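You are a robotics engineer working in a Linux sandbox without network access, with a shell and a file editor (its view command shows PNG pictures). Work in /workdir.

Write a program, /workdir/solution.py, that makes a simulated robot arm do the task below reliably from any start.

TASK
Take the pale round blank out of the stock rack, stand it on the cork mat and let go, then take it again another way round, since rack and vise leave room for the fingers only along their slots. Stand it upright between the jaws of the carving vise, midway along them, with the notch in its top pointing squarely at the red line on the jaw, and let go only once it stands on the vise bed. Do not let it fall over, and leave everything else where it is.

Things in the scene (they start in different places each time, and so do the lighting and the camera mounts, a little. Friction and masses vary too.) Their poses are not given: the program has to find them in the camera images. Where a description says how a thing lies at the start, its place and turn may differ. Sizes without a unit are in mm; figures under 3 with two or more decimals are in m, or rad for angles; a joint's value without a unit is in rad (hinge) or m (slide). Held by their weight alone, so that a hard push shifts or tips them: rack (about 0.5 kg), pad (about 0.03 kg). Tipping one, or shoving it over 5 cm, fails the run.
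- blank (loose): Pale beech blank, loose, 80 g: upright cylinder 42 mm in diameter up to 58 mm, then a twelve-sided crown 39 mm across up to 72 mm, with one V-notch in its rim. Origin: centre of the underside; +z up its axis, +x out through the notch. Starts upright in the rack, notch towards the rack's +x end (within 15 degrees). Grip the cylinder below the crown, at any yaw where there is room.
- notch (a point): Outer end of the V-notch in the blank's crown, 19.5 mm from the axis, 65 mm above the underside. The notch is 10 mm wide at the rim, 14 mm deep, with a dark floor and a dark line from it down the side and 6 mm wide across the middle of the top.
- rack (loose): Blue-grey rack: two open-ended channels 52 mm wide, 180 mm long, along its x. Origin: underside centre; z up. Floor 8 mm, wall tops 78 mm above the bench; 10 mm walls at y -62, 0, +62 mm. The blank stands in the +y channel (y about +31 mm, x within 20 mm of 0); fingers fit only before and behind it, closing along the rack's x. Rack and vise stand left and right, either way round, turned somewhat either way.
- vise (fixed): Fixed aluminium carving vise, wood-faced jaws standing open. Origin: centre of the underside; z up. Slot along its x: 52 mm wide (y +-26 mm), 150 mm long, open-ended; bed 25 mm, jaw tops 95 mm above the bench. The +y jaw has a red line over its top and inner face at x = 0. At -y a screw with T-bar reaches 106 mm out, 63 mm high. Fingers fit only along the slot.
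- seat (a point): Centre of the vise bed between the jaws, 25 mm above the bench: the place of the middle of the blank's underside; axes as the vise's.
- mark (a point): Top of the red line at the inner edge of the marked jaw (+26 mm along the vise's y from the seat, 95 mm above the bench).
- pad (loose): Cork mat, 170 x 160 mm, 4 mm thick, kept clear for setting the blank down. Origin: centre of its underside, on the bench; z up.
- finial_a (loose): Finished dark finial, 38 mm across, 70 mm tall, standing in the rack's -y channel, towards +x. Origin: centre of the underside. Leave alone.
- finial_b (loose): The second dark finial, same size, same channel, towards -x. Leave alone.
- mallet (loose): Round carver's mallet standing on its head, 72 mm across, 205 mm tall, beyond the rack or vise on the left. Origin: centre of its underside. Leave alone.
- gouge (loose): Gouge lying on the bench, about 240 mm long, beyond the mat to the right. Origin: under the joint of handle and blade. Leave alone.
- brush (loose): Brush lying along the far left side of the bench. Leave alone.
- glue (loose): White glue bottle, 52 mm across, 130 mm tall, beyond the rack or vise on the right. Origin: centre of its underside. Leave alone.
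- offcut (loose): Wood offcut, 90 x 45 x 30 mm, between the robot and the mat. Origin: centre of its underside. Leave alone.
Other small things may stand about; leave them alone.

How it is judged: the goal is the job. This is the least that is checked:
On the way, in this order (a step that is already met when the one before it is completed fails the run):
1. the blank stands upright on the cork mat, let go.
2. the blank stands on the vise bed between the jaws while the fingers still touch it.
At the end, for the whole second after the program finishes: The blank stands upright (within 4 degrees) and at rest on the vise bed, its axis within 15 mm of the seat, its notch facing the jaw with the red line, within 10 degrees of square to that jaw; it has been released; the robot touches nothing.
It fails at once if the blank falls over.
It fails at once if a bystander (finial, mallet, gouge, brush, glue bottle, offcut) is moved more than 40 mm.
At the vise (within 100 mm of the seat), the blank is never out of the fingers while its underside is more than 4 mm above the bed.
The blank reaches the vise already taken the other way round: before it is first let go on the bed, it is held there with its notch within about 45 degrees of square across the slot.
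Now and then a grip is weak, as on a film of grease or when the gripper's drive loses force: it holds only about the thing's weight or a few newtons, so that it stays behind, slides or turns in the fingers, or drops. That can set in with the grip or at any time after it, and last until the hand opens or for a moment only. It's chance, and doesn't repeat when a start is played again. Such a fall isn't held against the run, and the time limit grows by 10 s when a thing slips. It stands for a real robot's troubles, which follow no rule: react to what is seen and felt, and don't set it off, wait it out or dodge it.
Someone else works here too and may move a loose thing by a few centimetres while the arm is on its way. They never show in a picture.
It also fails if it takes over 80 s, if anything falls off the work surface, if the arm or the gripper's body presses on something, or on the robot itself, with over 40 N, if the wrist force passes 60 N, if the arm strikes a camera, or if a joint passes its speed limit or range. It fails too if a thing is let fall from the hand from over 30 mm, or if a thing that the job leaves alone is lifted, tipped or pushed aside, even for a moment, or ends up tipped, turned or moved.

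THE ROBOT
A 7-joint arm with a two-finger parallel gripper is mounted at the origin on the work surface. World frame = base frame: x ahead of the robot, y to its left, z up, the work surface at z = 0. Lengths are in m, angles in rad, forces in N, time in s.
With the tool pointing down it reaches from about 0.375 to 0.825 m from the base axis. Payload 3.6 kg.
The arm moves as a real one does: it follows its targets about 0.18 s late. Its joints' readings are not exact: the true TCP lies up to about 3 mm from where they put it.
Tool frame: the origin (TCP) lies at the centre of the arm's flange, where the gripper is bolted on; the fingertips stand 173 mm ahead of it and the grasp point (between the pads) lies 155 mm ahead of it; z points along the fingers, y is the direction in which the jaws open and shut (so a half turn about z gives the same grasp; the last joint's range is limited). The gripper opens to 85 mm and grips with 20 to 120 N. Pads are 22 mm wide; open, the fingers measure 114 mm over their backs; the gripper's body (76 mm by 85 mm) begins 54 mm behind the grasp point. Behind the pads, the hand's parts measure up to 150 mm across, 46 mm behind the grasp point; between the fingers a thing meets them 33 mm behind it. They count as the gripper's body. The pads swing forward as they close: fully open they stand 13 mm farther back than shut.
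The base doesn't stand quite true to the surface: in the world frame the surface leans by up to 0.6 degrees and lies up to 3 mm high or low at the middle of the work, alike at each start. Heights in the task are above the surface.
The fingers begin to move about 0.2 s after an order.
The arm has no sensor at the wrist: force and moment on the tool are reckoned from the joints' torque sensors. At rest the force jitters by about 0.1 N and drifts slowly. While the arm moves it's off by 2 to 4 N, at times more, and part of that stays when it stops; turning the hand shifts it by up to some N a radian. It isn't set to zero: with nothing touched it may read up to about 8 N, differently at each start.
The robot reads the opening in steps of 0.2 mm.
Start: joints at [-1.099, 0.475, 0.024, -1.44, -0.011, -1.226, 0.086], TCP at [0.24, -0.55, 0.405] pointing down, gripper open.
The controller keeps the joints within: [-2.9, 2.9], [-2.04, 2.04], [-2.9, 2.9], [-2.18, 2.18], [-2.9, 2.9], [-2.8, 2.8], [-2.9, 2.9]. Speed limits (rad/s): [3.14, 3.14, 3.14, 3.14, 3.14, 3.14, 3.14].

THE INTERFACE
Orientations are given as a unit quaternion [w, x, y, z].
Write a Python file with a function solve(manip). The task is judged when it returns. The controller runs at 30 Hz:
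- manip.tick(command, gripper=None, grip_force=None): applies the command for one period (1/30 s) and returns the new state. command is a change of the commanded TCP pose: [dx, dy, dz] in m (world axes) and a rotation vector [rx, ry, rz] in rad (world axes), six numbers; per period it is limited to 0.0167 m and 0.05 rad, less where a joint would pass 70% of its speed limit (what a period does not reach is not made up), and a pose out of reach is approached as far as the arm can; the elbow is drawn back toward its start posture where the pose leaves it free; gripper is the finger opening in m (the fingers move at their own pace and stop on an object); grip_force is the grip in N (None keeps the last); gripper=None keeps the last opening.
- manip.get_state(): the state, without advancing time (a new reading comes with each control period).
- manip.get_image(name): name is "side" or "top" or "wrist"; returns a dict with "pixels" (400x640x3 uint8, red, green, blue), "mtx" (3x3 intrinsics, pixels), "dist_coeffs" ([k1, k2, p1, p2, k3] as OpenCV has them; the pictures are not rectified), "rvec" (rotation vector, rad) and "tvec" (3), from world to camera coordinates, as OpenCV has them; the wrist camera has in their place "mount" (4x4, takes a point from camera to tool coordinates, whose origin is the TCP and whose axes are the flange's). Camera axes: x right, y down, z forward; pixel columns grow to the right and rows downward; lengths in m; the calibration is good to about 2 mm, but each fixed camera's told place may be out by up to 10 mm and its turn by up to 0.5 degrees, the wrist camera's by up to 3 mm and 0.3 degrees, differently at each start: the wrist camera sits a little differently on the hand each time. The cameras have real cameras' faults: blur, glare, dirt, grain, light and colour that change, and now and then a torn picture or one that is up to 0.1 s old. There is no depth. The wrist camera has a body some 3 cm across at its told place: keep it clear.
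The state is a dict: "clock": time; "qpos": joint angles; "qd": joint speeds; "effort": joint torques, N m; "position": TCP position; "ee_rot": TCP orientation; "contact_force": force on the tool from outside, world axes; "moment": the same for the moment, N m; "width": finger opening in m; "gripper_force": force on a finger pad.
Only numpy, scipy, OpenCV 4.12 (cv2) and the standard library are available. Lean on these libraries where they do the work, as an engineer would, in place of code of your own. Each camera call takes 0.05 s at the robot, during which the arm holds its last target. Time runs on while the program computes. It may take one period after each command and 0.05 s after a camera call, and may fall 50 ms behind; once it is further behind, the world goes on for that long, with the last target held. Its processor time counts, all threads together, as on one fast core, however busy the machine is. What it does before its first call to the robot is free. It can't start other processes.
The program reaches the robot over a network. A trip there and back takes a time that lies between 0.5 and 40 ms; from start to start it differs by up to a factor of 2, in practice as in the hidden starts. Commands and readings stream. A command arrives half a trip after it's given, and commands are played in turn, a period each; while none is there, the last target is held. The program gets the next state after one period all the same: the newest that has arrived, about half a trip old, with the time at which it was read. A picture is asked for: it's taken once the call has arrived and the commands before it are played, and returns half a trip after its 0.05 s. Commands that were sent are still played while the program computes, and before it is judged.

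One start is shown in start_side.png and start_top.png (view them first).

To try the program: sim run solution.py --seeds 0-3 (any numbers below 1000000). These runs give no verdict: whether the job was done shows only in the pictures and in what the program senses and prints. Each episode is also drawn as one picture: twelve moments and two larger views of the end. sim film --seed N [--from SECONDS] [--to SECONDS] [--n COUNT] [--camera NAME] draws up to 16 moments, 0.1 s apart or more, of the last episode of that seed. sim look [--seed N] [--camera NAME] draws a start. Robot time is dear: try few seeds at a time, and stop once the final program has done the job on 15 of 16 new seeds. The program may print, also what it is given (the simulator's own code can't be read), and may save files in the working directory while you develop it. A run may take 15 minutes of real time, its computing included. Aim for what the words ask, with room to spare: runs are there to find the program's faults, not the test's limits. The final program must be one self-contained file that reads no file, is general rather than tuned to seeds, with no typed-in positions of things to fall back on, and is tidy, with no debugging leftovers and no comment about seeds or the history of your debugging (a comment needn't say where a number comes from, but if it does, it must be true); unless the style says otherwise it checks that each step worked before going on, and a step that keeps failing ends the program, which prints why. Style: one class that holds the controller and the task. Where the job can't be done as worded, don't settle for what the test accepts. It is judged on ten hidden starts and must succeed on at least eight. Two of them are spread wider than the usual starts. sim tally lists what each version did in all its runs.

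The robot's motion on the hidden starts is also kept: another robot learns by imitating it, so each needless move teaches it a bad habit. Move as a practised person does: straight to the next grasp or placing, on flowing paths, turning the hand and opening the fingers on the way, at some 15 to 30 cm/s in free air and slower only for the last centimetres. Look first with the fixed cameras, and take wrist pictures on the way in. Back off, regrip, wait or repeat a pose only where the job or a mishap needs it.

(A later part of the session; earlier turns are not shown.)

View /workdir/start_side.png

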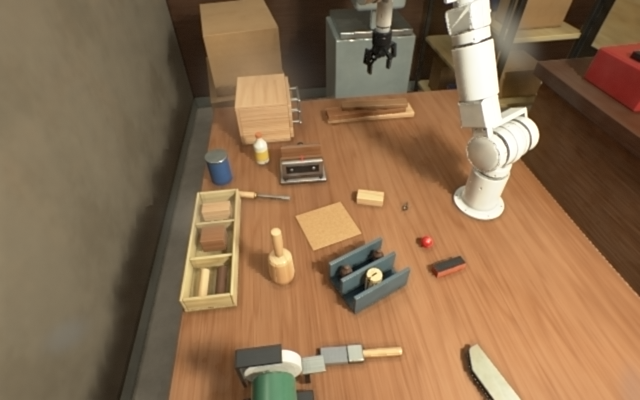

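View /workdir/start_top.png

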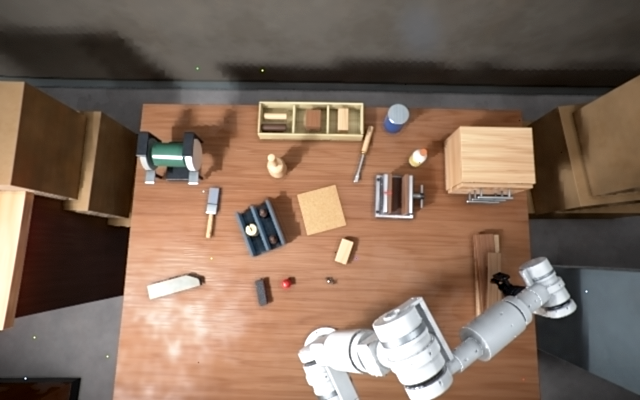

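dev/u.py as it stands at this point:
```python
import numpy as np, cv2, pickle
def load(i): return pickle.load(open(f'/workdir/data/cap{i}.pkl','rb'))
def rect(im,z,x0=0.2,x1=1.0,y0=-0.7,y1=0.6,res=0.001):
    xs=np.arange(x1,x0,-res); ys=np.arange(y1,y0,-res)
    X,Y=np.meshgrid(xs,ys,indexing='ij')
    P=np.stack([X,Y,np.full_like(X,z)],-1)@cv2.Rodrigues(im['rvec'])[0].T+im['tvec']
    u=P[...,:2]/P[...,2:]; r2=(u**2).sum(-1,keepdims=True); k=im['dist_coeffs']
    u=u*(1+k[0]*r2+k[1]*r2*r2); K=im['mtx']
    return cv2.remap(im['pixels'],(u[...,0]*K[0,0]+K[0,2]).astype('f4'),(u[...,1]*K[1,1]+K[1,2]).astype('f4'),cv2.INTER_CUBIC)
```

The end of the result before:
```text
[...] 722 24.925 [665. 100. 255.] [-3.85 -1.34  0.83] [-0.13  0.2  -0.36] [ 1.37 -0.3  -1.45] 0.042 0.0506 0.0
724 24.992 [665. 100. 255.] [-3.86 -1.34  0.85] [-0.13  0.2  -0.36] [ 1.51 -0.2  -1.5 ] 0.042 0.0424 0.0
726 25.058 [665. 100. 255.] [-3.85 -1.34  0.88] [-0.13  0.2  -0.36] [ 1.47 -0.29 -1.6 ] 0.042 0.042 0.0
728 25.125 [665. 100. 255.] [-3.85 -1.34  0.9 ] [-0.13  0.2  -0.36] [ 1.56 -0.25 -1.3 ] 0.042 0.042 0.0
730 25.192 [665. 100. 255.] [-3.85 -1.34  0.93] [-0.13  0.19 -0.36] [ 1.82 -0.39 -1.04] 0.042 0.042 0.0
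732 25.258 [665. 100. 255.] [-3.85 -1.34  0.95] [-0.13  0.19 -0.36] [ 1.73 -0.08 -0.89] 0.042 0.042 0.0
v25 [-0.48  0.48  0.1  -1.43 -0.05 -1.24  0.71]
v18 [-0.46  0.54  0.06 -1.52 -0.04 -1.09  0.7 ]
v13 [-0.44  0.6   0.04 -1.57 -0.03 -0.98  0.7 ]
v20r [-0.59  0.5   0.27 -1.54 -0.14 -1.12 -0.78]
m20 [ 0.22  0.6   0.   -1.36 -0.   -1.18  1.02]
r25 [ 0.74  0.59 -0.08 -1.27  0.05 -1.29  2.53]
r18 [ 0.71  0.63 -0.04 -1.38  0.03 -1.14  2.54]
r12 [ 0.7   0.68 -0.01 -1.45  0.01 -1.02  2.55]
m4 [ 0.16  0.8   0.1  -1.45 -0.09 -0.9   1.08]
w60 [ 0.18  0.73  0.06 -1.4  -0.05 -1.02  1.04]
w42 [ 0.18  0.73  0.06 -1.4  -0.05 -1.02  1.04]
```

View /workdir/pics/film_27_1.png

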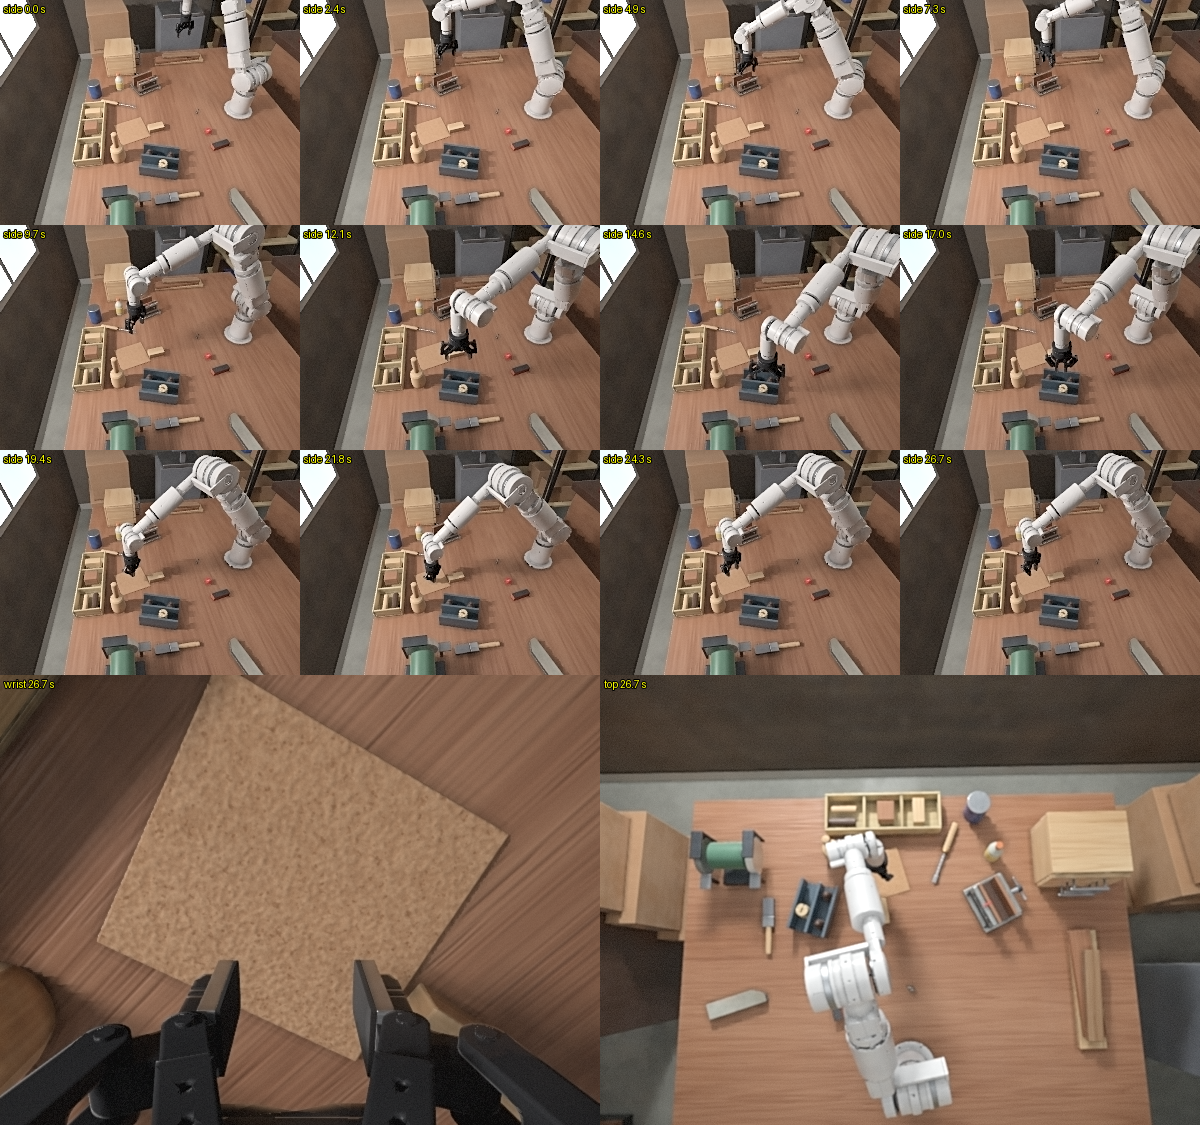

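```bash
cd /workdir; cat >> dev/u.py <<'E'
from scipy.spatial.transform import Rotation as Rot
def wrect(im,s,c,yaw,z,half,res):
    T=np.eye(4);T[:3,:3]=Rot.from_quat(s['ee_rot'],scalar_first=True).as_matrix();T[:3,3]=s['position']
    Ti=np.linalg.inv(T@im['mount'])
    a=np.arange(-half,half,res); X,Y=np.meshgrid(a,-a)
    cs,sn=np.cos(yaw),np.sin(yaw)
    P=np.stack([c[0]+cs*X-sn*Y,c[1]+sn*X+cs*Y,np.full_like(X,z)],-1)@Ti[:3,:3].T+Ti[:3,3]
    uv=cv2.projectPoints(P.reshape(-1,3),np.zeros(3),np.zeros(3),im['mtx'],im['dist_coeffs'])[0].reshape(*X.shape,2).astype('f4')
    return cv2.remap(im['pixels'],uv,None,cv2.INTER_CUBIC)[...,::-1].copy()
def grid(r,step):
    n=r.shape[0]
    for k in range(-20,21):
        v=n//2+k*step
        for j in range(-20,21): cv2.circle(r,(v,n//2+j*step),2 if k*j==0 else 1,(0,255,0),-1)
    return r
E
python3 - <<'E'
import sys; sys.path.insert(0,'dev')
from u import *
log,pics=pickle.load(open('data/ex1.pkl','rb'))
P={n:(im,s) for n,im,s in pics}
a=grid(wrect(*P['r12'],(.535,.3665),np.radians(-17),.082,.04,.0001)[:800,:800].copy(),50)
b=grid(wrect(*P['v18'],(.552,-.289),np.radians(27),.097,.1,.00025)[:800,:800].copy(),40)
c=grid(wrect(*P['v20r'],(.552,-.289),np.radians(27),.097,.1,.00025)[:800,:800].copy(),40)
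d=grid(wrect(*P['r18'],(.526,.337),np.radians(-15),.080,.1,.00025)[:800,:800].copy(),40)
cv2.imwrite('data/a.png',np.vstack([np.hstack([a,b]),np.hstack([d,c])]))
ims=[load(i)['imgs'][2][1]['pixels'][250:400,130:500,::-1] for i in range(24)]
cv2.imwrite('data/b.png',np.vstack([np.hstack(ims[i*4:i*4+4]) for i in range(6)]))
print(np.array([load(i)['imgs'][2][1]['mount'][:3,3] for i in range(6)]))
E
```

View /workdir/data/a.png

View /workdir/data/b.png

```text
[[ 0.07282124 -0.00106376  0.03080405]
 [ 0.07282129 -0.00106376  0.03080291]
 [ 0.07282    -0.00106422  0.03080178]
 [ 0.0728208  -0.00106393  0.03080331]
 [ 0.07282177 -0.00106358  0.03080285]
 [ 0.07281991 -0.00106425  0.0308025 ]]
```

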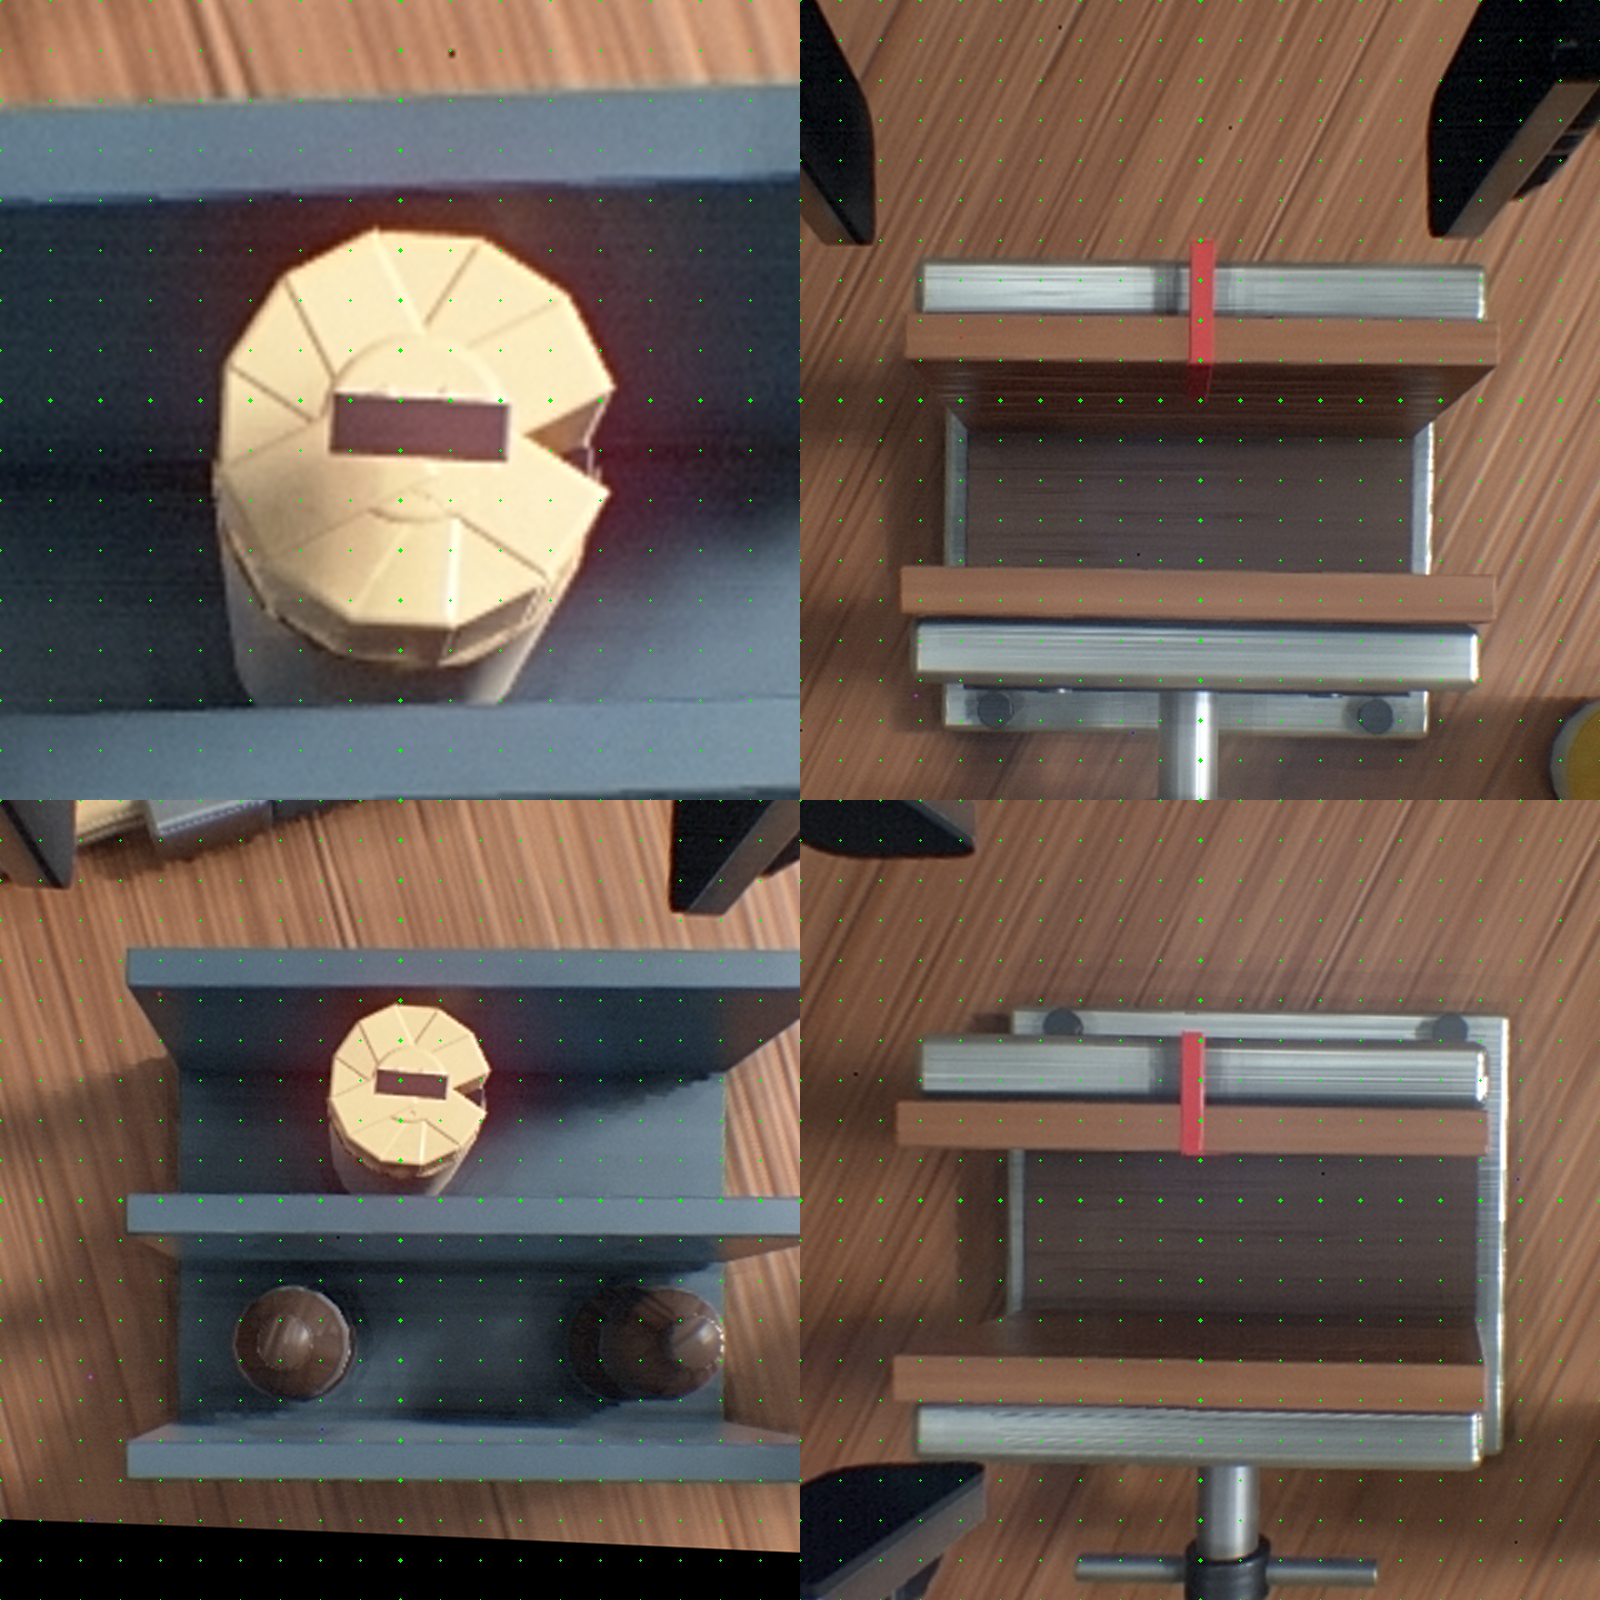

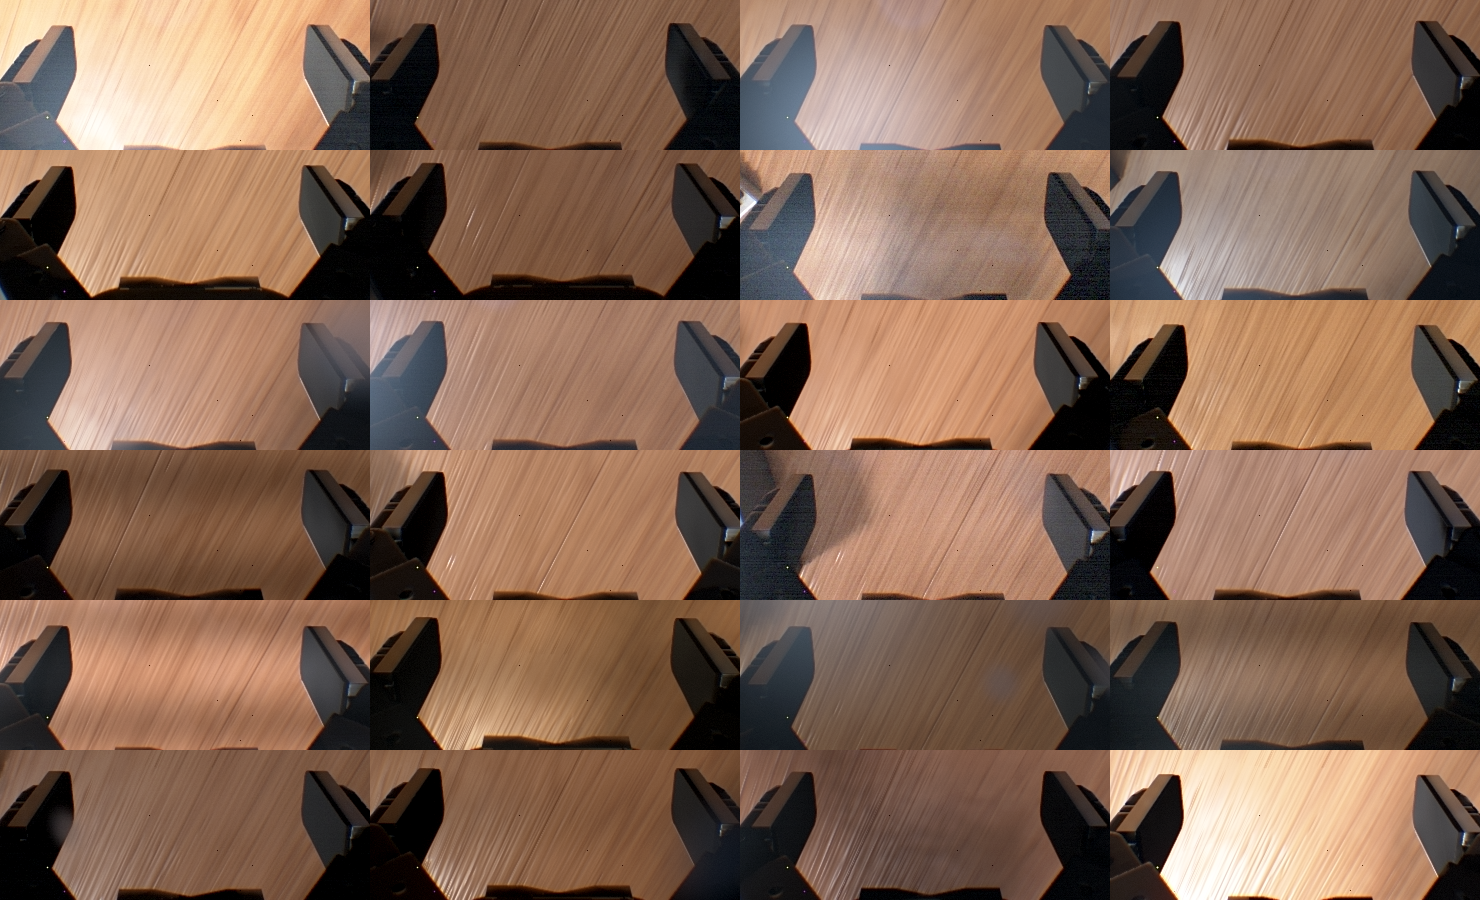

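```bash
cd /workdir; python3 - <<'E'
import sys; sys.path.insert(0,'dev')
from u import *
A=[];B=[]
for s in range(24):
    r=rect(load(s)['imgs'][0][1],0.0,0.25,0.85,-0.55,0.55,0.003).astype('f4')
    r=cv2.GaussianBlur(r,(0,0),1)
    L=np.log(r+12)
    y=L[...,1]-.6*L[...,0]-.4*L[...,2]; b=L[...,2]-L[...,0]
    A.append(np.clip(128+(y-np.median(y))*900,0,255)); B.append(np.clip(60+(b-np.median(b))*150,0,255))
cv2.imwrite('data/a.png',np.vstack([np.hstack(A[i*4:i*4+4]) for i in range(6)]))
cv2.imwrite('data/b.png',np.vstack([np.hstack(B[i*4:i*4+4]) for i in range(6)]))
E
```

View /workdir/data/a.png

View /workdir/data/b.png

```text
[ WARN:0@0.382] global loadsave.cpp:1063 imwrite_ Unsupported depth image for selected encoder is fallbacked to CV_8U.
```

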